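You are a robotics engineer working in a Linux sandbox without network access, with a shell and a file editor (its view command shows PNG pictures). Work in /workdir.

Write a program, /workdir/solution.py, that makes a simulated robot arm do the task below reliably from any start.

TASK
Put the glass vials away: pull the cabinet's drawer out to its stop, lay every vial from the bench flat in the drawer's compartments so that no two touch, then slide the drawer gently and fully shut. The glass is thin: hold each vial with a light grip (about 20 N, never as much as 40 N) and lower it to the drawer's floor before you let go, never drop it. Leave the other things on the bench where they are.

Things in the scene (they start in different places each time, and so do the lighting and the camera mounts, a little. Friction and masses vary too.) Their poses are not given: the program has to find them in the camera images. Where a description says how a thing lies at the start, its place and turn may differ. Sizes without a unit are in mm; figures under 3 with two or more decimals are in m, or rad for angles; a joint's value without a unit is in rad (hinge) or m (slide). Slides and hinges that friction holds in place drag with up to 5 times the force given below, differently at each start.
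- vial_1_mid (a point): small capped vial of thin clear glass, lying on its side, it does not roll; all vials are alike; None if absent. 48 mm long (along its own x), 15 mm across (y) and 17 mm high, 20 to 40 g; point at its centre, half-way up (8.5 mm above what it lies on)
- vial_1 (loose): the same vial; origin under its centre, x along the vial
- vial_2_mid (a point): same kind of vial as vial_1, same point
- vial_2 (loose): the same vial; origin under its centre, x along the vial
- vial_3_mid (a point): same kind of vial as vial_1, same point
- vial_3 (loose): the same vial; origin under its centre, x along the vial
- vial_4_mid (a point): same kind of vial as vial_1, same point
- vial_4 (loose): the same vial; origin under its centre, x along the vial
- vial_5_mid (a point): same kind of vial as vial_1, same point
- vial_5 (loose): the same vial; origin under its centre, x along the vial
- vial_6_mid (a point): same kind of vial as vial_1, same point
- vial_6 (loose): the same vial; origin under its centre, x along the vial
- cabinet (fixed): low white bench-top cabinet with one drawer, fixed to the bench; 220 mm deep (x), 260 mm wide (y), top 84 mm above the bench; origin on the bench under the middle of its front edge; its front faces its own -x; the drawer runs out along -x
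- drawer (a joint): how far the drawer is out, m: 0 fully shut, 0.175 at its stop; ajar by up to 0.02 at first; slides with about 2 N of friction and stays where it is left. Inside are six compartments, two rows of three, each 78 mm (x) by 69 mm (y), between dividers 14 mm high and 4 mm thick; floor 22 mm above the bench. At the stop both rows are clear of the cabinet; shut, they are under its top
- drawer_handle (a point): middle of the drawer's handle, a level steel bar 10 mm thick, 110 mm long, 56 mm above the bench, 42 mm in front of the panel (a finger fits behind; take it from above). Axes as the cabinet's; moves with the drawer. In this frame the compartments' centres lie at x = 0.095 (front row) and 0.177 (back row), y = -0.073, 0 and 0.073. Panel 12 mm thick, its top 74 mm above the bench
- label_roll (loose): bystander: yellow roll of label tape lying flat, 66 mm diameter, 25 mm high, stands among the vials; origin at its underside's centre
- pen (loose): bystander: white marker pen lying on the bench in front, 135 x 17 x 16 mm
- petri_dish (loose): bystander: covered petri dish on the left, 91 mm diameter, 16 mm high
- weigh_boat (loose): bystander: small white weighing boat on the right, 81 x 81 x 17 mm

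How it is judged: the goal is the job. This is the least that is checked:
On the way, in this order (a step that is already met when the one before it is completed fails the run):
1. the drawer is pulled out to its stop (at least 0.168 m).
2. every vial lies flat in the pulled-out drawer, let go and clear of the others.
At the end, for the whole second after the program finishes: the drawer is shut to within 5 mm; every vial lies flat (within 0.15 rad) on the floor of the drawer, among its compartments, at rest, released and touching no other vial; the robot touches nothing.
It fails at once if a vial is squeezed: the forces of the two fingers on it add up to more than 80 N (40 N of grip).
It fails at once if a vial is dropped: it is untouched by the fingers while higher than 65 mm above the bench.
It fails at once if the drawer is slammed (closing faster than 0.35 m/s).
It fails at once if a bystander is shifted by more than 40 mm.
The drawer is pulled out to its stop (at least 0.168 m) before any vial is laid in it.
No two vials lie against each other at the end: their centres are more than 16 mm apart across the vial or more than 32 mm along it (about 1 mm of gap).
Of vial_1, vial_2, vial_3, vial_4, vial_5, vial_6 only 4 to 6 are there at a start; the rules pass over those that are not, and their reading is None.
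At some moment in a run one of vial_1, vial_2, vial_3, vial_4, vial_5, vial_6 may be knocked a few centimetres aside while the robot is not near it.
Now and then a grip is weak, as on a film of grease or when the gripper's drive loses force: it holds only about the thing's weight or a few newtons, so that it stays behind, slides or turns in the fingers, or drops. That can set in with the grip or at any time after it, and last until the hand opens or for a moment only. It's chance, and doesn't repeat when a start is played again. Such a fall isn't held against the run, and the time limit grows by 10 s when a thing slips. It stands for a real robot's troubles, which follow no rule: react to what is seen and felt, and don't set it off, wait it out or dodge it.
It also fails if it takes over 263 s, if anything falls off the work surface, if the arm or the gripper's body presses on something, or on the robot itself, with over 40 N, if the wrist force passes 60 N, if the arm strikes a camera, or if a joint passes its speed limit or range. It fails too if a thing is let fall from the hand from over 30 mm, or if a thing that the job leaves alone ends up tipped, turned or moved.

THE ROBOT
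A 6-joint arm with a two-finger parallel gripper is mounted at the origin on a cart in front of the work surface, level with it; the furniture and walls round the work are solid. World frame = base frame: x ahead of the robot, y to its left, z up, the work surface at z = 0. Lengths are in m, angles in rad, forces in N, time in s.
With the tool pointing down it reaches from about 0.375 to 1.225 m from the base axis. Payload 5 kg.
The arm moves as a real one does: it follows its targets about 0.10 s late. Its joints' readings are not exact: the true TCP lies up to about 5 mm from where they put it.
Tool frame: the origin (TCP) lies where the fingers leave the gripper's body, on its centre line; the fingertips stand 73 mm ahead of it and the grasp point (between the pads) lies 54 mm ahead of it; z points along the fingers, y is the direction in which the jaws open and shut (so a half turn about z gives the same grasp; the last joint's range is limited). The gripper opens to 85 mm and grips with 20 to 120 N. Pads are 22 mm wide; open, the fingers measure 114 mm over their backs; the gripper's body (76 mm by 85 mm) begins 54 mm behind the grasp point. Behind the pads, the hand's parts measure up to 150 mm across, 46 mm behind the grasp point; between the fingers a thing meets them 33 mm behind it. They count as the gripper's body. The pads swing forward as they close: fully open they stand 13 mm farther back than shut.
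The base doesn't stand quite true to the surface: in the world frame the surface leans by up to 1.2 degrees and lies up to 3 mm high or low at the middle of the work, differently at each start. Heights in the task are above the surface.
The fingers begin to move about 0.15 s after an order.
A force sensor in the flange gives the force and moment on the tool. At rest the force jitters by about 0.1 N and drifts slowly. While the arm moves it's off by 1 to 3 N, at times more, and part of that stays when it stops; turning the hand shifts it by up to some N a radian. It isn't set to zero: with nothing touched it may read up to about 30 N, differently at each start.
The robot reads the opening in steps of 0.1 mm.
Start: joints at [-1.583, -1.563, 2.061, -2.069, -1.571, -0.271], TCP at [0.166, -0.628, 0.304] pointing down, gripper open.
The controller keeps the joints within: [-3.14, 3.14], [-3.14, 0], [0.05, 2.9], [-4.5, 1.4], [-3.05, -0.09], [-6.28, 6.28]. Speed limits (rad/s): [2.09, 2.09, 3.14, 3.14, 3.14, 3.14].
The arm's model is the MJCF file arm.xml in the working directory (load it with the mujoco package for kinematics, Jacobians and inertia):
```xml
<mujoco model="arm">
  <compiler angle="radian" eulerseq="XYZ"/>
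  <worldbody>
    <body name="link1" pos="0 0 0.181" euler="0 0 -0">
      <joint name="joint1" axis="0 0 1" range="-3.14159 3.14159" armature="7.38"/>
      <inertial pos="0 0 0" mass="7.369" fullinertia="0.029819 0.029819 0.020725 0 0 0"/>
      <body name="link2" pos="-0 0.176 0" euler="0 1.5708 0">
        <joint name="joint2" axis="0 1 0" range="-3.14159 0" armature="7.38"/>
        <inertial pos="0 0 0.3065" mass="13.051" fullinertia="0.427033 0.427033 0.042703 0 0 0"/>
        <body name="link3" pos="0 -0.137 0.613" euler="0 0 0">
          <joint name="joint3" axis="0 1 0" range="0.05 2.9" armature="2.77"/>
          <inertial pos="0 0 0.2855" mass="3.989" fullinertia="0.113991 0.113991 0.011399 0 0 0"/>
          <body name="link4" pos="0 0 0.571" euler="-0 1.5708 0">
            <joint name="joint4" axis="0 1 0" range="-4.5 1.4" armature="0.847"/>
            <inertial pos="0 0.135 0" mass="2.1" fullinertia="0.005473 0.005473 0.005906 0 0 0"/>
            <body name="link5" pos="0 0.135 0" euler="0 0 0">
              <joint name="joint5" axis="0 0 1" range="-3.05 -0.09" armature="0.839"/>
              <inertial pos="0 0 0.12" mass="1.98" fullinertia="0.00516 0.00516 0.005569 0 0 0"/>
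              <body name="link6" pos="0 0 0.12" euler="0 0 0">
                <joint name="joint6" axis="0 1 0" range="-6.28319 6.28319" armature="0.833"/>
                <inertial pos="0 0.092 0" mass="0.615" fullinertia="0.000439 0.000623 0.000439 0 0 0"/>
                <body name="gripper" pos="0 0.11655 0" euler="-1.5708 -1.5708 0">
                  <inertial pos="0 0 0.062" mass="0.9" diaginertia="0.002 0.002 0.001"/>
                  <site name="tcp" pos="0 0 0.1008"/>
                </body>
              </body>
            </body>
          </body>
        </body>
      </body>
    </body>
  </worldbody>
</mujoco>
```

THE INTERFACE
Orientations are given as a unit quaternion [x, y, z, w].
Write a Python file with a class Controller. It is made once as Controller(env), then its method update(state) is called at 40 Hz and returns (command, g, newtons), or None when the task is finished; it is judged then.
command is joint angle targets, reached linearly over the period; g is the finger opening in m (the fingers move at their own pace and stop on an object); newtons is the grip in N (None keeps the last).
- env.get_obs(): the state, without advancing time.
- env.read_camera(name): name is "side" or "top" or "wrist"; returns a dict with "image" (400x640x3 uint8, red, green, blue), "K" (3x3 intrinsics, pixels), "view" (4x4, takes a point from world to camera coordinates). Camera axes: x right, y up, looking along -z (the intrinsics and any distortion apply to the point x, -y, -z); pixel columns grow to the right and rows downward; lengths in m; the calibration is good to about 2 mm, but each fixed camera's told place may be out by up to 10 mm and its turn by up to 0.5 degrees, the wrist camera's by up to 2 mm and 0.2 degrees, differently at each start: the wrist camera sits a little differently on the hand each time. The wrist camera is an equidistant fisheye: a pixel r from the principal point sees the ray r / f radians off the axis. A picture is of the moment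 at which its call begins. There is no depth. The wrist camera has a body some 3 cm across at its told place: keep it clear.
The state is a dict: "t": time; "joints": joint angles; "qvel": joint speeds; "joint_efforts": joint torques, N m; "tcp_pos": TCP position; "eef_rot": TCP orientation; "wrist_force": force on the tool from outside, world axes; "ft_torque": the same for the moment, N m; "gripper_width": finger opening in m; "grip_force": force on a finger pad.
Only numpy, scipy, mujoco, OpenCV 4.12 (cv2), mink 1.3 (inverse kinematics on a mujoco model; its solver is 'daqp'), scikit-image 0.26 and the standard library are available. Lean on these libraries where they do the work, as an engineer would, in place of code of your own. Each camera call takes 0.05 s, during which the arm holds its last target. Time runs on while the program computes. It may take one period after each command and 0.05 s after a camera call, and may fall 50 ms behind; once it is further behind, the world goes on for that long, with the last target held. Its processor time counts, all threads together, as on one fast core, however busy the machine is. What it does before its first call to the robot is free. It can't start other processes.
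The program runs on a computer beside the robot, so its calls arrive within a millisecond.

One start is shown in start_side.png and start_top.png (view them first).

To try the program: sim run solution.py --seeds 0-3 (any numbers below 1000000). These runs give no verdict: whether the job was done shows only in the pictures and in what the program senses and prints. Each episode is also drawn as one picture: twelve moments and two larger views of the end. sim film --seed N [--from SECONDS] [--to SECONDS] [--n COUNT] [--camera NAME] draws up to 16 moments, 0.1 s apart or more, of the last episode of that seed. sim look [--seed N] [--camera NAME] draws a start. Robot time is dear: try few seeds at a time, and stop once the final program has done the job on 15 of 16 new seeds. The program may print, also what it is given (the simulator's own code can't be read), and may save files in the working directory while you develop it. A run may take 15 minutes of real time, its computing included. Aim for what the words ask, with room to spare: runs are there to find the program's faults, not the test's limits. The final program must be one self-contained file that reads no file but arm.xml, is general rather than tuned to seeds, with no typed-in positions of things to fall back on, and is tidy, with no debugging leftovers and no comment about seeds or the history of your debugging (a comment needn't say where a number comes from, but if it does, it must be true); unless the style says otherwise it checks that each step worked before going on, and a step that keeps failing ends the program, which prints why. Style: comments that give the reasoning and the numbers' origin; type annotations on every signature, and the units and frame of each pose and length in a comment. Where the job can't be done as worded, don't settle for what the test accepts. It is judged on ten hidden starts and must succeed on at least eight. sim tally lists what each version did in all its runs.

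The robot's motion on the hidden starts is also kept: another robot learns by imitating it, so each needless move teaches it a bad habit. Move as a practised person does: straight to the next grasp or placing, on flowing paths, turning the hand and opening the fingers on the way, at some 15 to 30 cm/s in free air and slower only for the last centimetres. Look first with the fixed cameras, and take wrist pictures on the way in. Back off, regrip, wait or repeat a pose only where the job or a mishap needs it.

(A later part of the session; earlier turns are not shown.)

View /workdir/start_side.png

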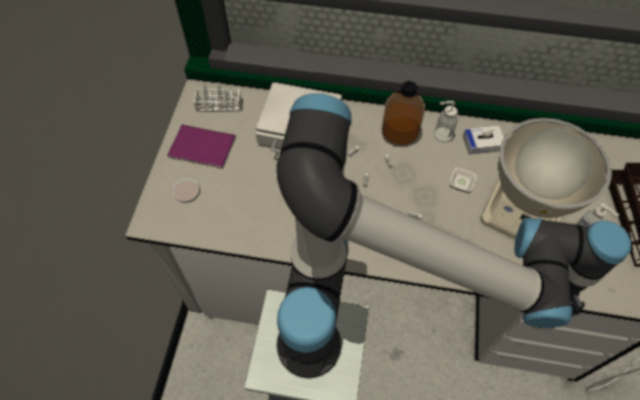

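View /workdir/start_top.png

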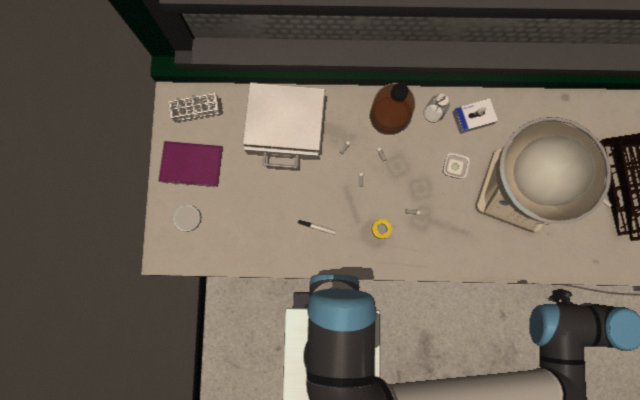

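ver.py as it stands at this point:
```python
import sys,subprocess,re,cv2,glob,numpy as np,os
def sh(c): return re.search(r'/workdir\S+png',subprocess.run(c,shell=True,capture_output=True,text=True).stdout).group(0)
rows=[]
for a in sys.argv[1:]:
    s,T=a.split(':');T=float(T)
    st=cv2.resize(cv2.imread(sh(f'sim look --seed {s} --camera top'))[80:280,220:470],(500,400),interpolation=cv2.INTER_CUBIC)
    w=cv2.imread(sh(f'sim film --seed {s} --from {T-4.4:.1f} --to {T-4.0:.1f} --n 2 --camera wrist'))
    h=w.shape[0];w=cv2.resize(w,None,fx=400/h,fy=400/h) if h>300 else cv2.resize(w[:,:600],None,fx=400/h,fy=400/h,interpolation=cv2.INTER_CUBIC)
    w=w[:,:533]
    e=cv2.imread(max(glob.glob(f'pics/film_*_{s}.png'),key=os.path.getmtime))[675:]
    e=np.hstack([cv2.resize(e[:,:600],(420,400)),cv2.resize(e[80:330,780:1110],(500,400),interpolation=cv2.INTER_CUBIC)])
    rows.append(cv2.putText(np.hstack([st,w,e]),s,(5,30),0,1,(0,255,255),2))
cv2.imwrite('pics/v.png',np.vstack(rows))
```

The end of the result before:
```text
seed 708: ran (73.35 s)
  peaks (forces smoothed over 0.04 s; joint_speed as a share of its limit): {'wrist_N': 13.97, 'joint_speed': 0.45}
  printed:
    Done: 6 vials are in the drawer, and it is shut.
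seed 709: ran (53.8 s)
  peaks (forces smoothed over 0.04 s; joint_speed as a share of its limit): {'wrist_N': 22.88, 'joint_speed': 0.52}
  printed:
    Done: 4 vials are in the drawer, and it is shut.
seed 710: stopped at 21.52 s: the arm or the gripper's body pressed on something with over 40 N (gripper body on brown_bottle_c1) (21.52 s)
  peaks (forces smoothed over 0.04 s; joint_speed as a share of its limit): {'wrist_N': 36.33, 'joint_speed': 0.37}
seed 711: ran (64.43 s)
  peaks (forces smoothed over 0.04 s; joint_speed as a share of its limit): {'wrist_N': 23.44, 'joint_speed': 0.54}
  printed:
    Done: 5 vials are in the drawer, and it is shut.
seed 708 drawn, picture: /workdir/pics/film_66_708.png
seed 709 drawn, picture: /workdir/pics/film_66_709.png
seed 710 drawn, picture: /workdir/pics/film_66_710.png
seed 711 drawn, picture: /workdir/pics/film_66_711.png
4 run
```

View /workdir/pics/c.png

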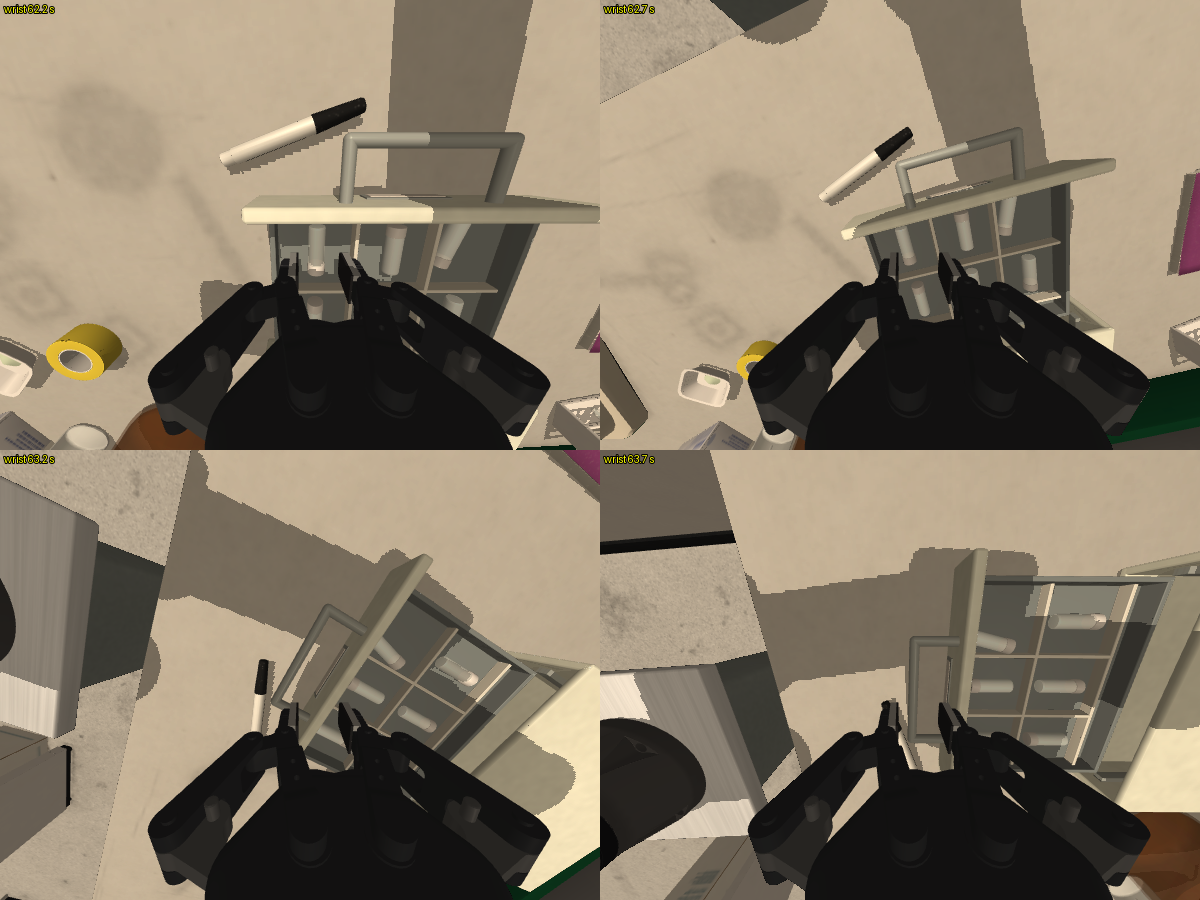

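```bash
cd /workdir && md5sum solution.py && python ver.py 708:73.35 709:53.8 711:64.43 && ls -t pics | head
```

View /workdir/pics/v.png

View /workdir/pics/film_66_710.png

```bash
cd /workdir && sed -n 1,480p solution.py
```

```bash
cd /workdir && sed -n 480,930p solution.py
```

```bash
cd /workdir && sed -n 930,1400p solution.py
```

```text
f6a3839f604091e6f2ca16b390061654  solution.py
v.png
part_32_711.png
look_143.png
part_31_709.png
look_142.png
part_30_708.png
look_141.png
film_66_711.png
film_66_710.png
film_66_709.png
```

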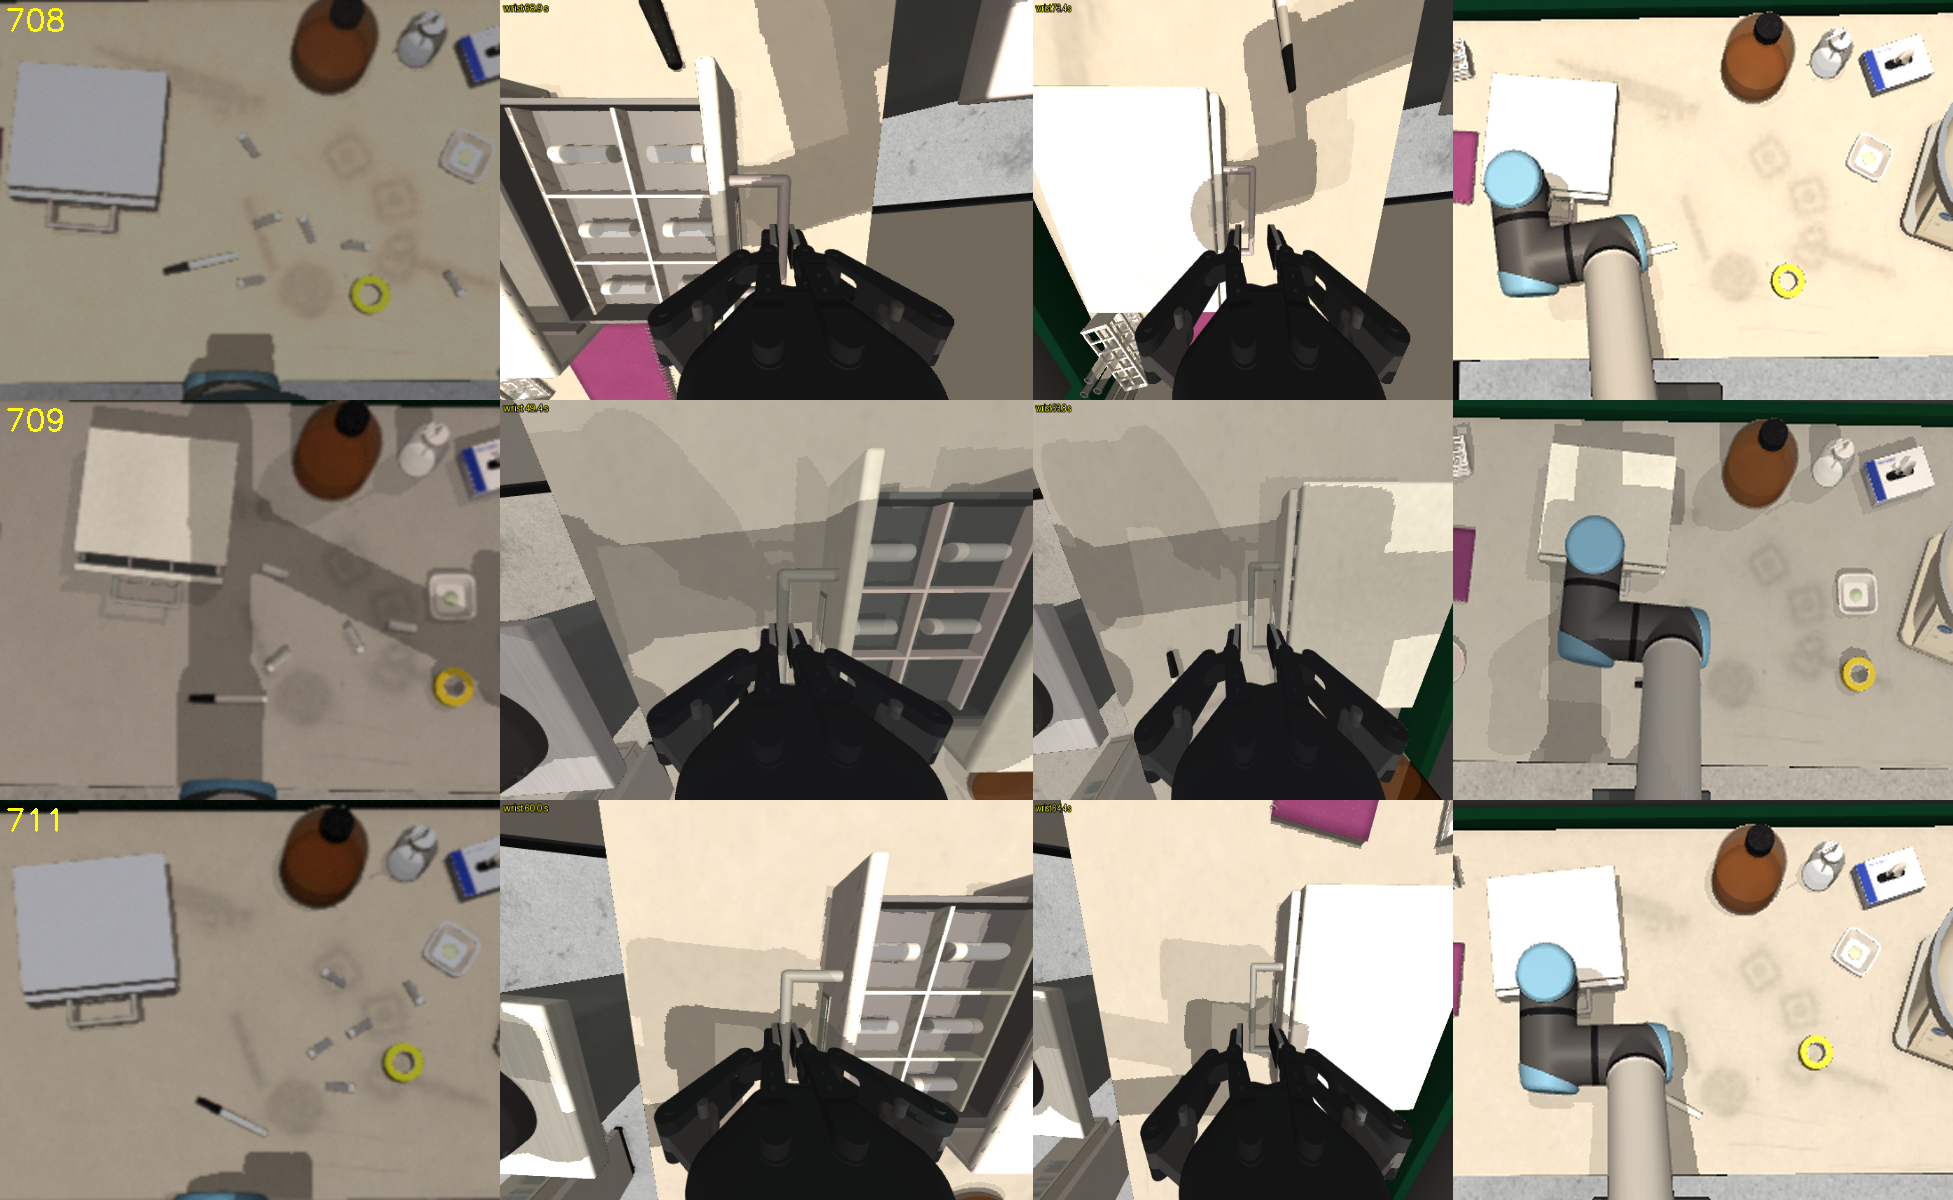

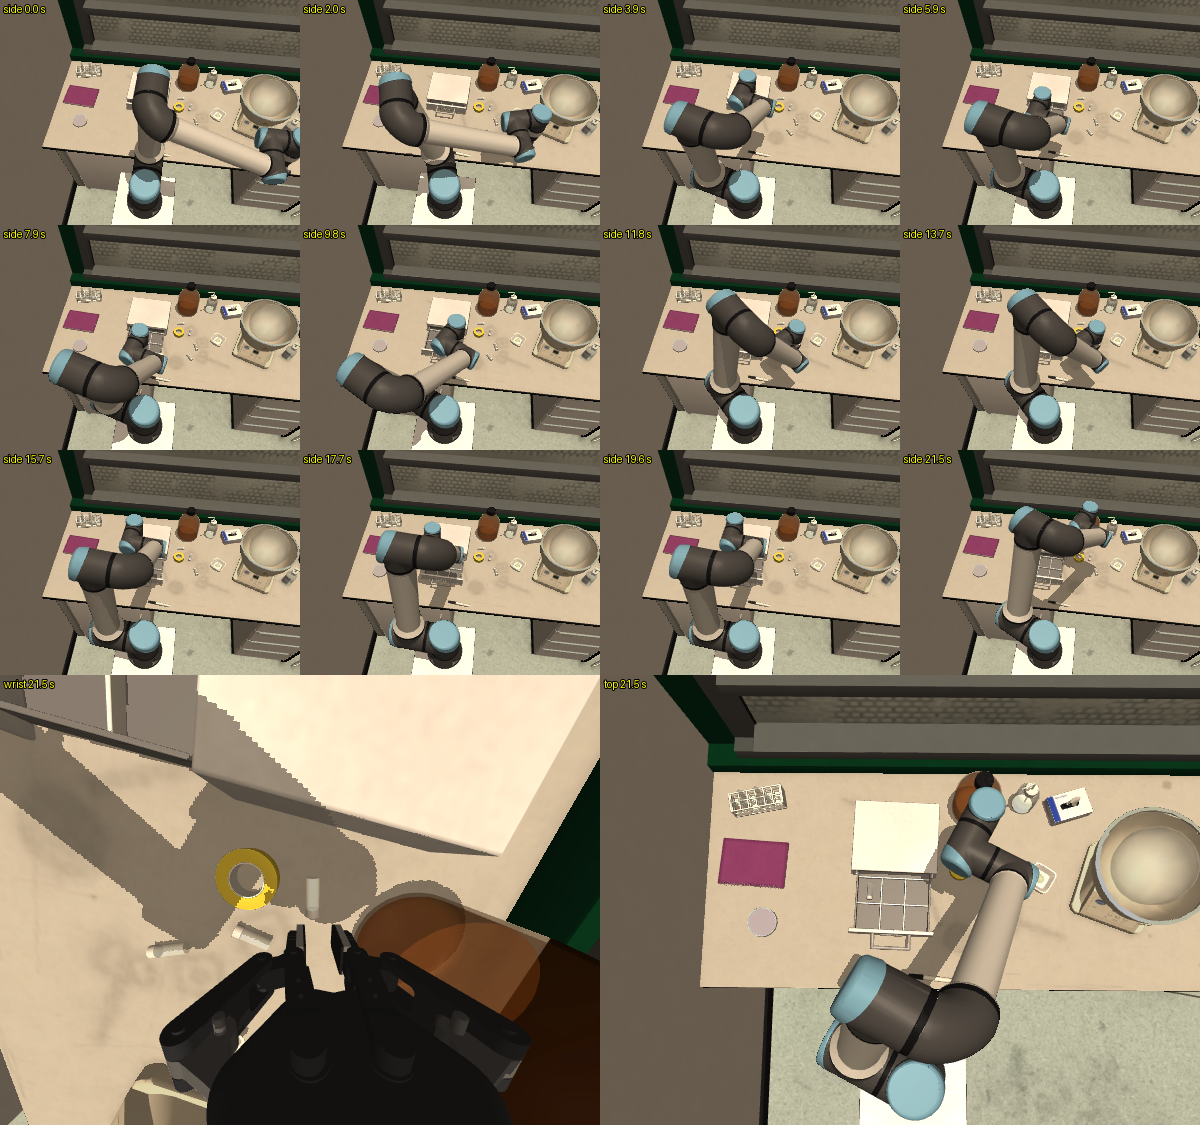

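```text
"""Put the glass vials away in the cabinet's drawer.

The top camera finds the cabinet and the vials; wrist pictures taken on the way in correct each
reach; heights come from touch, because the cameras give no depth and the bench leans.

Units are m, rad, N and s. Frames:
  world    the robot's base frame.
  cabinet  origin on the bench under the middle of the front edge, x into the cabinet, z up.
  drawer   the cabinet frame carried along with the drawer (the same when it is shut).
  hand     origin midway between the shut fingertips, x towards the wrist camera, y along the jaws.
The hand always points down, so its pose is [x, y, z, heading of its x axis] in the world frame.
A "height" is measured from the bench, a "z" in the world frame.
"""
from __future__ import annotations

from collections import deque
from collections.abc import Callable, Generator, Sequence
from dataclasses import dataclass, field
from typing import Any

import cv2
import mink
import mujoco
import numpy as np
from scipy.ndimage import maximum_filter1d
from scipy.optimize import least_squares
from scipy.spatial import cKDTree
from scipy.spatial.distance import cdist
from scipy.spatial.transform import Rotation

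cv2.setNumThreads(1)  # processor time is charged for all threads together

Array = np.ndarray
Steps = Generator[None, None, Any]  # an activity that yields once per control period
Lift = Callable[[Array], Array]  # world xy -> the world xyz at which a vial's centre would lie

# Sizes from the task description (m).
PERIOD = 0.025  # s
TIP = 0.073  # TCP to the shut fingertips
VIAL_LENGTH, VIAL_WIDTH, VIAL_HEIGHT = 0.048, 0.015, 0.017
CABINET_DEPTH, CABINET_HALF_WIDTH, CABINET_TOP = 0.220, 0.130, 0.084
PANEL_THICKNESS, PANEL_TOP = 0.012, 0.074
HANDLE_HALF_LENGTH, HANDLE_HEIGHT, HANDLE_THICKNESS = 0.055, 0.056, 0.010
TRAVEL, FLOOR, DIVIDER_TOP = 0.175, 0.022, 0.036
DIVIDER_Y = 0.0365  # of the two long dividers, either side of the middle
COMPARTMENT_HALF = np.array([0.039, 0.0345])
PEN_LENGTH, PEN_WIDTH = 0.135, 0.017
BYSTANDER_TOP = 0.025  # the tallest of them, the label roll
# Measured in wrist pictures (m): the gap behind the shut panel, and the drawer's side walls.
PANEL_GAP, WALL_HALF_WIDTH, WALL_TOP = 0.003, 0.112, 0.058
HANDLE_X = -(PANEL_GAP + PANEL_THICKNESS + 0.042)  # drawer frame
# Compartment centres (drawer frame), left column first: the vials come from the right, so none is
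# carried over one that is already laid.
COMPARTMENTS = np.array([(HANDLE_X + x, y) for y in (0.073, 0, -0.073) for x in (0.177, 0.095)])

GRIP = 20.0  # N, the lightest there is; also ample for the drawer's drag
OPEN, NARROW, WIDE = 0.032, 0.023, 0.062  # openings: across a vial, the same in a tight place, end to end
TIP_HEIGHT = 0.004  # fingertips above what a vial lies on: well below its middle
CARRY = CABINET_TOP + 0.016  # fingertip height in transit
HOVER = 0.060  # fingertip height down to which the hand sinks while it is still being steered
# Contact is stiff, some 130 N/mm by measurement, and the arm runs on for a period or two after a
# touch, so the speed sets the force: about 3 N per mm/s.
CREEP = 0.005  # m/s
DESCENT = 0.14  # m/s, until the last centimetre or so
SPEED, TURN_RATE = 0.27, 1.6  # in free air: m/s, and rad/s (half the wrist's limit)
UP = np.array([0.0, 0.0, 1.0])
TRIES = 5  # of any one step
# The square of bench that is searched for vials (world xy of its middle, half its side): all that
# lies ahead of the robot, from inside the arm's least reach to behind the cabinet.
WORK_MIDDLE, WORK_HALF = np.array([0.55, -0.1]), 0.42


class Failure(Exception):
    """A step cannot be done; the message says why."""


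class Slipped(Exception):
    """The fingers have closed on nothing where a vial was."""


def unit(angle: float) -> Array:
    """The level unit vector at `angle` (rad) from the x axis."""
    return np.array([np.cos(angle), np.sin(angle)])


def to_frame(xy: Array, origin: Array, yaw: float) -> Array:
    """World xy (m) expressed in the level frame at `origin` turned by `yaw` (rad)."""
    return (xy[..., :2] - origin[:2]) @ np.column_stack([unit(yaw), unit(yaw + np.pi / 2)])


def nearest_turn(angle: float, to: float, period: float) -> float:
    """`angle` plus the whole number of `period`s that brings it closest to `to` (rad)."""
    return to + (angle - to + period / 2) % period - period / 2


def grid(centre: Array, yaw: float, half: Sequence[float], cell: float) -> Array:
    """World xy (m) of a grid about `centre`, its rows advancing along `yaw`; `half` and `cell` in m."""
    u, v = (np.arange(-round(h / cell), round(h / cell) + 1) * cell for h in half)
    return centre[:2] + u[:, None, None] * unit(yaw) + v[None, :, None] * unit(yaw + np.pi / 2)


def turned(image: Array, yaw: float, back: bool = False) -> Array:
    """An image on a grid, resampled on the same grid turned by `yaw` (rad), or the reverse."""
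    rows, cols = image.shape
    matrix = cv2.getRotationMatrix2D(((cols - 1) / 2, (rows - 1) / 2), -np.degrees(yaw), 1)
    flags = cv2.INTER_LINEAR | (cv2.WARP_INVERSE_MAP if back else 0)
    return cv2.warpAffine(image, matrix, (cols, rows), flags=flags, borderMode=cv2.BORDER_REPLICATE)


# ---------------------------------------------------------------------------------------- seeing


class Shot:
    """One picture with its calibration, as the layers that the detectors work on."""

    def __init__(self, raw: dict[str, Any], wrist: bool) -> None:
        self.K, self.view, self.wrist = np.asarray(raw["K"]), np.array(raw["view"]), wrist
        self.eye = -self.view[:3, :3].T @ self.view[:3, 3]  # camera position, world
        rgb = raw["image"].astype(np.float32)
        soft = cv2.GaussianBlur(rgb, (0, 0), 0.7)
        # Log brightness, in blue, where white things differ most from the beige bench.
        self.shade = np.log(rgb[..., 2] + 20)
        # Log of blue over red: shadows and stains all but cancel, and glass stands out.
        self.tint = np.log((soft[..., 2] + 3) / (soft[..., 0] + 3))
        # The black fingers, which never reach above row 235 of the wrist picture, are about as dark
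        # as the hand's body, which fills the middle of its bottom edge.
        fingers = ((soft[..., 0] < 1.5 * np.median(soft[375:, 290:370, 0]) + 18) & wrist).astype(np.uint8)
        fingers[:235] = 0
        self.blind = cv2.dilate(fingers, np.ones((5, 5), np.uint8))

    def project(self, points: Array) -> Array:
        """Pixels (column, row) of world points (m)."""
        p = (points @ self.view[:3, :3].T + self.view[:3, 3]) * [1, -1, -1]
        if self.wrist:  # equidistant fisheye
            radius = np.maximum(np.hypot(p[..., 0], p[..., 1]), 1e-9)
            scale = np.arctan2(radius, p[..., 2]) / radius
        else:
            scale = 1 / p[..., 2]
        return p[..., :2] * scale[..., None] * self.K[0, 0] + self.K[:2, 2]

    def sample(self, layer: Array, points: Array) -> tuple[Array, Array]:
        """A layer's values at a 2-D array of world points (m), and which of them are out of sight."""
        pixels = self.project(points).astype(np.float32)
        return (cv2.remap(layer, pixels, None, cv2.INTER_LINEAR),
                cv2.remap(self.blind, pixels, None, cv2.INTER_NEAREST, borderValue=1) > 0)

    def slant(self, point: Array) -> float:
        """Tangent of the angle from the vertical at which a world point (m) is seen."""
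        return float(np.linalg.norm((self.eye - point)[:2]) / (self.eye - point)[2])

    def ignore(self, corners: Array) -> None:
        """Count what lies behind the convex hull of these world points (m) as out of sight."""
        cv2.fillConvexPoly(self.blind, cv2.convexHull(self.project(corners).round().astype(np.int32)), 1)


class Bench:
    """The bench's plane in the world frame, with its uncertainty: a linear least-squares estimate
    of [z at WORK_MIDDLE, slope along x, slope along y]."""

    def __init__(self) -> None:
        # Prior: 3 mm high or low plus the arm's own 5 mm, and a lean of up to 0.021 rad.
        self.information = np.diag(np.array([0.0035, 0.012, 0.012]) ** -2)
        self.evidence = np.zeros(3)
        self.plane = np.zeros(3)

    def row(self, xy: Array) -> Array:
        """The coefficients that give the plane's z at world `xy`."""
        return np.r_[1, xy[:2] - WORK_MIDDLE]

    def learn(self, row: Array, value: float, sigma: float) -> None:
        """Take in the measurement row . plane = value, with standard deviation `sigma`."""
        self.information += np.outer(row, row) / sigma**2
        self.evidence += row * value / sigma**2
        self.plane = np.linalg.solve(self.information, self.evidence)

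    def doubt(self, row: Array) -> float:
        """Standard deviation of row . plane (m), with 0.4 mm for the arm's local errors."""
        return float(np.sqrt(row @ np.linalg.solve(self.information, row) + 0.0004**2))

    def z(self, xy: Array) -> Array:
        """The bench's world z (m) at world `xy`."""
        return self.plane[0] + (xy[..., :2] - WORK_MIDDLE) @ self.plane[1:]

    def above(self, xy: Array, height: float) -> Array:
        """World points `height` (m) above the bench at world `xy`."""
        return np.concatenate([xy[..., :2], (self.z(xy) + height)[..., None]], axis=-1)


def bright_edges() -> tuple[Array, Array, Array]:
    """Points (cabinet frame, drawer shut) round the bright tops of the cabinet and the panel, the
    direction in which the bright side lies, and whether each point moves with the drawer."""
    depth, half, top = CABINET_DEPTH, CABINET_HALF_WIDTH, CABINET_TOP
    end, front = half - 0.01, -PANEL_GAP - PANEL_THICKNESS
    edges = [((0, -end, top), (0, end, top), (1, 0, 0), 0),
             ((depth, -end, top), (depth, end, top), (-1, 0, 0), 0),
             ((0.01, -half, top), (depth - 0.01, -half, top), (0, 1, 0), 0),
             ((0.01, half, top), (depth - 0.01, half, top), (0, -1, 0), 0),
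             ((front, -end, PANEL_TOP), (front, end, PANEL_TOP), (1, 0, 0), 1),
             ((-PANEL_GAP, -end, PANEL_TOP), (-PANEL_GAP, end, PANEL_TOP), (-1, 0, 0), 1)]
    rows = np.array([[*p, *inward, moves] for a, b, inward, moves in edges for p in np.linspace(a, b, 24)])
    return rows[:, :3], rows[:, 3:6], rows[:, 6] > 0


EDGE, INWARD, ON_DRAWER = bright_edges()


def cabinet_to_world(pose: Array, local: Array) -> Array:
    """World points of cabinet-frame points (m); `pose` as Cabinet.pose, whose slopes are small."""
    x, y, z, yaw, slope_x, slope_y = pose[:6]
    u, v, h = np.moveaxis(local, -1, 0)
    dx, dy = u * np.cos(yaw) - v * np.sin(yaw), u * np.sin(yaw) + v * np.cos(yaw)
    return np.stack([x + dx - slope_x * h, y + dy - slope_y * h, z + h + slope_x * dx + slope_y * dy], -1)


def edges_at(out: float) -> Array:
    """EDGE with the drawer `out` (m)."""
    return EDGE - np.outer(ON_DRAWER, [out, 0, 0])


class Cabinet:
    """The cabinet and its drawer, located by fitting their bright edges to pictures."""

    # How far each entry of the pose may be from what the top camera says.
    SPREAD = np.array([0.02, 0.02, 0.008, 0.03, 0.012, 0.012, 0.01])

    def __init__(self, top: Shot) -> None:
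        """Find the 220 x 260 mm bright rectangle within the arm's reach, facing the robot."""
        cell, middle, half = 0.003, np.array([0.75, 0.0]), (0.5, 0.5)
        xy = grid(middle, 0, half, cell)
        shade, _ = top.sample(top.shade, np.dstack([xy, np.full(xy.shape[:2], CABINET_TOP)]))
        a, b = round(CABINET_DEPTH / 2 / cell), round(CABINET_HALF_WIDTH / cell)
        matches = []
        for yaw in np.arange(-0.4, 0.41, 0.025):
            image = turned(shade, yaw)
            # Steps are clipped so that one hard edge cannot stand in for four.
            along = cv2.blur(cv2.Sobel(image, -1, 0, 1, scale=0.25).clip(-0.15, 0.15), (2 * b, 1))
            across = cv2.blur(cv2.Sobel(image, -1, 1, 0, scale=0.25).clip(-0.15, 0.15), (1, 2 * a))
            sides = np.stack([along[:-2 * a, b:-b], -along[2 * a:, b:-b],
                              across[a:-a, :-2 * b], -across[a:-a, 2 * b:]])
            score = sides.min(0) + sides.mean(0)
            matches.append((score.max(), yaw, *np.unravel_index(score.argmax(), score.shape)))
        score, yaw, i, j = max(matches)
        if score < 0.08:
            raise Failure("the top camera shows no cabinet")
        # World x, y, z, yaw, the bench's slopes along x and y, and how far the drawer is out.
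        self.pose = np.r_[grid(middle, yaw, half, cell)[i, j + b], 0, yaw, 0, 0, 0.01]
        self.align(top, 0.018, 0.018, 0.012)
        self.prior = self.pose.copy()
        self.views: list[tuple[Shot, Array, Array, Array]] = []

    @property
    def yaw(self) -> float:
        return float(self.pose[3])

    @property
    def out(self) -> float:
        return float(self.pose[6])

    def from_drawer(self, xy: Array) -> Array:
        """World xy of drawer-frame xy (m)."""
        return self.pose[:2] + (xy - [self.out, 0]) @ np.array([unit(self.yaw), unit(self.yaw + np.pi / 2)])

    def to_drawer(self, xy: Array) -> Array:
        """Drawer-frame xy of world xy (m)."""
        return to_frame(xy, self.pose, self.yaw) + [self.out, 0]

    def edge_steps(self, shot: Shot, offsets: Array) -> Array:
        """The rise in log brightness at `offsets` (m) inward of each edge point."""
        points = cabinet_to_world(self.pose, edges_at(self.out)[:, None] + offsets[:, None] * INWARD[:, None])
        shade, blind = shot.sample(shot.shade, points)
        steps = np.gradient(cv2.GaussianBlur(shade, (7, 1), 1.2), axis=1)
        steps[maximum_filter1d(blind, 7, axis=1)] = 0
        return steps

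    def align(self, shot: Shot, shift: float, aside: float, slide: float) -> None:
        """Coarse search, in mm steps: the cabinet up to `shift` along its x and `aside` along its y
        (no more than `shift`), the drawer up to `slide` in or out (m)."""
        n, m = round(shift * 1000), round(slide * 1000)
        steps = self.edge_steps(shot, np.arange(-n - m, n + m + 1) / 1000)
        steps = cv2.blur((steps / 0.06).clip(0, 1), (3, 1))  # a clear edge is one vote

        def votes(chosen: Array, axis: int) -> Array:
            return steps[chosen & (INWARD[:, axis] > 0)].sum(0) + steps[chosen & (INWARD[:, axis] < 0)].sum(0)[::-1]

        moves, slides = np.arange(-n, n + 1), np.arange(-m, m + 1)
        along = votes(~ON_DRAWER, 0)[moves + n + m, None] + votes(ON_DRAWER, 0)[moves[:, None] - slides + n + m]
        across = votes(~ON_DRAWER, 1)[moves + n + m] * (np.abs(moves) <= aside * 1000)
        # Edges that are out of sight leave only noise to vote: then nothing is moved.
        if along.max() > 12:
            i, j = np.unravel_index(along.argmax(), along.shape)
            self.pose[:2] += moves[i] / 1000 * unit(self.yaw)
            self.pose[6] += slides[j] / 1000
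        if across.max() > 6:
            self.pose[:2] += moves[across.argmax()] / 1000 * unit(self.yaw + np.pi / 2)

    def points_seen(self, chosen: Array) -> int:
        """How many of the `chosen` edge points the wrist pictures have shown, all told."""
        return sum(int(seen[chosen].sum()) for _, seen, _, _ in self.views)

    def front_found(self) -> bool:
        """Whether the last wrist picture showed the front edge and both of the panel's where the
        pose has them. A sound fit finds 11 to 19 of the 24 points on each; the hand hides the rest."""
        return bool(self.views[-1][1].reshape(6, -1)[[0, 4, 5]].sum(1).min() >= 7)

    def centre_on_dividers(self, shot: Shot, bench: Bench) -> None:
        """Correct the sideways position, by up to 20 mm, from the bright tops of the long dividers."""
        offsets = np.arange(-25, 26) / 1000
        votes = np.zeros(len(offsets))
        for y in (-DIVIDER_Y, DIVIDER_Y):
            xy = grid(self.from_drawer(np.array([COMPARTMENTS[:, 0].mean(), y])), self.yaw, (0.075, 0.025), 0.001)
            shade, blind = shot.sample(shot.shade, bench.above(xy, DIVIDER_TOP))
            ridge = shade - np.maximum(np.roll(shade, 4, 1), np.roll(shade, -4, 1))
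            votes += ((ridge / 0.3).clip(0, 1) * ~maximum_filter1d(blind, 9, axis=1)).sum(0)
        votes = np.convolve(votes, np.ones(3) / 3, "same")[5:-5]
        if votes.max() > 40:  # mm of divider
            self.pose[:2] += offsets[5:-5][votes.argmax()] * unit(self.yaw + np.pi / 2)

    def match(self, shot: Shot, reach: float) -> tuple[Array, Array, Array]:
        """Find the edges in a picture within `reach` (m) of where the pose puts them; returns which
        edge points were seen, their pixels, and the edges' unit normals in the picture."""
        offsets = np.arange(-reach, reach + 1e-6, 0.0005)
        steps = self.edge_steps(shot, offsets)
        peak = steps.argmax(1)
        seen = (steps.max(1) > 0.02) & (peak > 0) & (peak < len(offsets) - 1)
        found = edges_at(self.out) + offsets[peak, None] * INWARD
        # Motion smears an edge, and the log's steepest step lies at the smear's dark end. The edge
        # is at the centroid of the rise in plain brightness.
        window = np.arange(-7, 8) * 0.0005
        for _ in range(2):
            across = cabinet_to_world(self.pose, found[:, None] + window[:, None] * INWARD[:, None])
            rise = np.gradient(np.exp(shot.sample(shot.shade, across)[0]), axis=1).clip(1e-6)
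            found += (rise @ window / rise.sum(1))[:, None] * INWARD
        pixels, further = (shot.project(cabinet_to_world(self.pose, found + step * np.cross(INWARD, UP)))
                           for step in (0, 0.002))
        normals = (further - pixels)[:, ::-1] * [1, -1]
        return seen, pixels, normals / np.linalg.norm(normals, axis=1, keepdims=True)

    def refine(self, shot: Shot) -> Steps:
        """Fit the whole pose to this wrist picture together with the earlier ones."""
        before = self.pose[:2].copy()
        self.pose[6] = self.prior[6]  # the top camera's errors cancel in the drawer's opening
        # In the cabinet's place they (10 mm, and 0.5 degrees at 1.7 m) come to 25 mm.
        self.align(shot, 0.025, 0.008 if self.points_seen(INWARD[:, 1] != 0) > 15 else 0.025, 0.005)
        # Half hidden, the panel's front can pass for the cabinet's. Each picture is closer than the
        # last, so it overrules those that it contradicts.
        if abs((self.pose[:2] - before) @ unit(self.yaw)) > 0.008:
            self.views = []
        for reach in (0.006, 0.004):
            views = [*self.views, (shot, *self.match(shot, reach))]

            def misfit(pose: Array) -> Array:
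                edges = cabinet_to_world(pose, edges_at(pose[6]))
                errors = [((s.project(edges) - p) * n).sum(1)[ok] for s, ok, p, n in views]  # pixels
                # The points along an edge share their errors, so the prior has to count several times.
                return np.concatenate([*errors, np.tile((pose - self.prior) / self.SPREAD, 4)])

            self.pose = least_squares(misfit, self.pose, loss="soft_l1", f_scale=0.7, x_scale=self.SPREAD,
                                      max_nfev=6).x
            yield
        self.views = views

    def boxes(self, out: float) -> list[tuple[float, float, float, float, float]]:
        """Its parts with the drawer `out`, as (x from, x to, y from, y to, top): cabinet frame, m."""
        half, wall, bar = CABINET_HALF_WIDTH, WALL_HALF_WIDTH, HANDLE_THICKNESS / 2
        back, handle = -out - PANEL_GAP, HANDLE_X - out
        middle = COMPARTMENTS[:, 0].mean() - out
        return [(0, CABINET_DEPTH, -half, half, CABINET_TOP),
                (back - PANEL_THICKNESS, back, -half, half, PANEL_TOP),
                (back, 0, -wall, wall, FLOOR),
                *[(back, 0, y - 0.002, y + 0.002, WALL_TOP) for y in (0.002 - wall, wall - 0.002)],
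                *[(back, 0, y - 0.002, y + 0.002, DIVIDER_TOP) for y in (-DIVIDER_Y, DIVIDER_Y)],
                *[(x - 0.002, x + 0.002, -wall, wall, DIVIDER_TOP) for x in (middle, middle + 0.082)],
                (handle - bar, handle + bar, -HANDLE_HALF_LENGTH, HANDLE_HALF_LENGTH, HANDLE_HEIGHT + bar),
                *[(handle, back, y - bar, y + bar, HANDLE_HEIGHT + bar)
                  for y in (-HANDLE_HALF_LENGTH, HANDLE_HALF_LENGTH)]]

    def obstacles(self, out: float) -> Array:
        """Points (world x, y, height; m) at most 8 mm apart over the tops of its parts."""
        parts = [np.mgrid[x0:x1:1j * (2 + (x1 - x0) // 0.008), y0:y1:1j * (2 + (y1 - y0) // 0.008), top:top:1j]
                 .reshape(3, -1).T for x0, x1, y0, y1, top in self.boxes(out)]
        local = np.vstack(parts)
        return np.c_[self.from_drawer(local[:, :2] + [self.out, 0]), local[:, 2]]

    def hide(self, shot: Shot) -> None:
        """Blank its parts out of a picture, where their edges could pass for vials."""
        for x0, x1, y0, y1, top in self.boxes(self.out):
            bottom = top - 0.011 if top == HANDLE_HEIGHT + HANDLE_THICKNESS / 2 else FLOOR
            corners = np.mgrid[x0 - 0.002:x1 + 0.002:2j, y0 - 0.002:y1 + 0.002:2j, bottom:top:2j].reshape(3, -1).T
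            shot.ignore(cabinet_to_world(self.pose, corners))


@dataclass(eq=False)
class Vial:
    xy: Array  # centre, world, m
    yaw: float  # of its axis, world, rad
    slant: float = np.inf  # tangent of the angle from the vertical at which it was last seen
    contrast: float = 0.0  # its tint against the bench's
    cut_off: bool = False  # whether it ran out of sight, so that it may be part of something longer
    in_drawer: bool = False
    confirmed: bool = False  # whether the wrist camera has seen it
    tries: int = 0
    # Points (world x, y, height; m) on whatever the last close picture showed right beside it.
    neighbours: Array = field(default_factory=lambda: np.empty((0, 3)))

    def outline(self) -> Array:
        """World xy (m) of points over its footprint."""
        return grid(self.xy, self.yaw, (VIAL_LENGTH / 2, VIAL_WIDTH / 2), 0.008).reshape(-1, 2)


def measure_bar(shot: Shot, xy: Array, yaw: float, lift: Lift, rank: float, crowded: bool) -> Vial | None:
    """Outline the bluish bar near world `xy`, lying along `yaw`; None unless it has a vial's size.
    The ground's tint is taken to be the quantile `rank` of a frame round the bar. If it is
    `crowded`, whatever lies over some 3 mm outside a vial's outline is cut off as another thing."""
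    for _ in range(3):
        points = grid(xy, yaw, (0.036, 0.018), 0.001)
        image, blind = shot.sample(shot.tint, lift(points))
        rim = ~blind
        rim[4:-4, 4:-4] = False
        if not rim.any():
            return None
        ground = np.quantile(image[rim], rank)
        contrast = np.median(image[20:-20, 14:-14]) - ground
        if contrast <= 0:
            return None
        # Weights saturate at about half the contrast, so the better lit side counts no more.
        weight = (((image - ground) / contrast - 0.25) / 0.3).clip(0, 1) * ~blind
        if crowded:
            weight[:9] = weight[-9:] = weight[:, :8] = weight[:, -8:] = 0
        _, labels = cv2.connectedComponents((weight > 0).astype(np.uint8), connectivity=4)
        weight *= labels == labels[36, 18]
        if weight.sum() < 100:
            return None
        xy = np.average(points.reshape(-1, 2), axis=0, weights=weight.ravel())
        variance, axes = np.linalg.eigh(np.cov(points.reshape(-1, 2).T, aweights=weight.ravel()))
        yaw = float(np.arctan2(axes[1, 1], axes[0, 1]))
    width, length = np.sqrt(12 * variance)  # of the rectangle with the same moments
    if not (0.035 < length < 0.058 and 0.009 < width < 0.021):
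        return None
    if length < 0.043:
        # In deep shade the cap can drop out of the outline. It lies beyond the end that shows a
        # round thing's shading: bright in the middle, darker towards both sides.
        shade, _ = shot.sample(shot.shade, lift(grid(xy, yaw, (length / 2 + 0.008, 0.008), 0.001)))
        first, last = (end[:, 6:-6].mean() - max(end[:, :2].mean(), end[:, -2:].mean())
                       for end in (shade[:6], shade[-6:]))
        xy = xy + np.sign(last - first) * (VIAL_LENGTH - length) / 2 * unit(yaw)
    cut_off = bool(cv2.dilate(weight, np.ones((3, 3), np.uint8))[blind].any())
    return Vial(xy, yaw, shot.slant(lift(xy)), float(contrast), cut_off)


def find_pen(shot: Shot, lift: Lift, bench_tint: float) -> Array:
    """World xy (m) of points over the pen, found by its black cap. By tint alone, a piece of it
    that is marked off by a shadow looks just like a vial."""
    xy = grid(WORK_MIDDLE, 0, (WORK_HALF, WORK_HALF), 0.002)
    shade, _ = shot.sample(shot.shade, lift(xy))
    # Black, and narrower than 26 mm: the arm's shadow can be nearly as dark, but it is broad.
    narrow = cv2.morphologyEx(shade, cv2.MORPH_BLACKHAT, np.ones((13, 13), np.uint8)) > 0.25
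    black = narrow & (shade < np.median(shade) - 0.6)
    count, labels, stats, _ = cv2.connectedComponentsWithStats(black.astype(np.uint8))
    best, pen = -0.04, np.empty((0, 2))  # a perfect match scores +0.04
    for label in range(1, count):
        if not 40 < stats[label, cv2.CC_STAT_AREA] < 300:  # cells; the cap measures some 45 x 15 mm
            continue
        cap = xy[labels == label]
        variance, axes = np.linalg.eigh(np.cov(cap.T))
        width, length = np.sqrt(12 * variance)
        if length < 1.8 * width:
            continue
        for way in (axes[:, 1], -axes[:, 1]):
            # The white barrel is bluer than what lies on both its sides, and that is bare bench.
            middle, yaw = cap.mean(0) + (PEN_LENGTH - length) / 2 * way, float(np.arctan2(way[1], way[0]))
            tint, blind = shot.sample(shot.tint, lift(grid(middle, yaw, (0.06, 0.024), 0.004)))
            sides = tint[:, [0, -1]]
            ridge = np.median((tint[:, 5:-5].max(1) - sides.max(1))[12:])
            score = min(ridge, 0.04) - np.abs(sides - bench_tint).mean() - blind.mean()
            if score > best:
                best, pen = score, grid(middle, yaw, (PEN_LENGTH / 2, PEN_WIDTH / 2), 0.004).reshape(-1, 2)
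    return pen


def find_on_bench(shot: Shot, centre: Array, half: float, lift: Lift, patchy: bool, glass: float | None) -> Steps:
```

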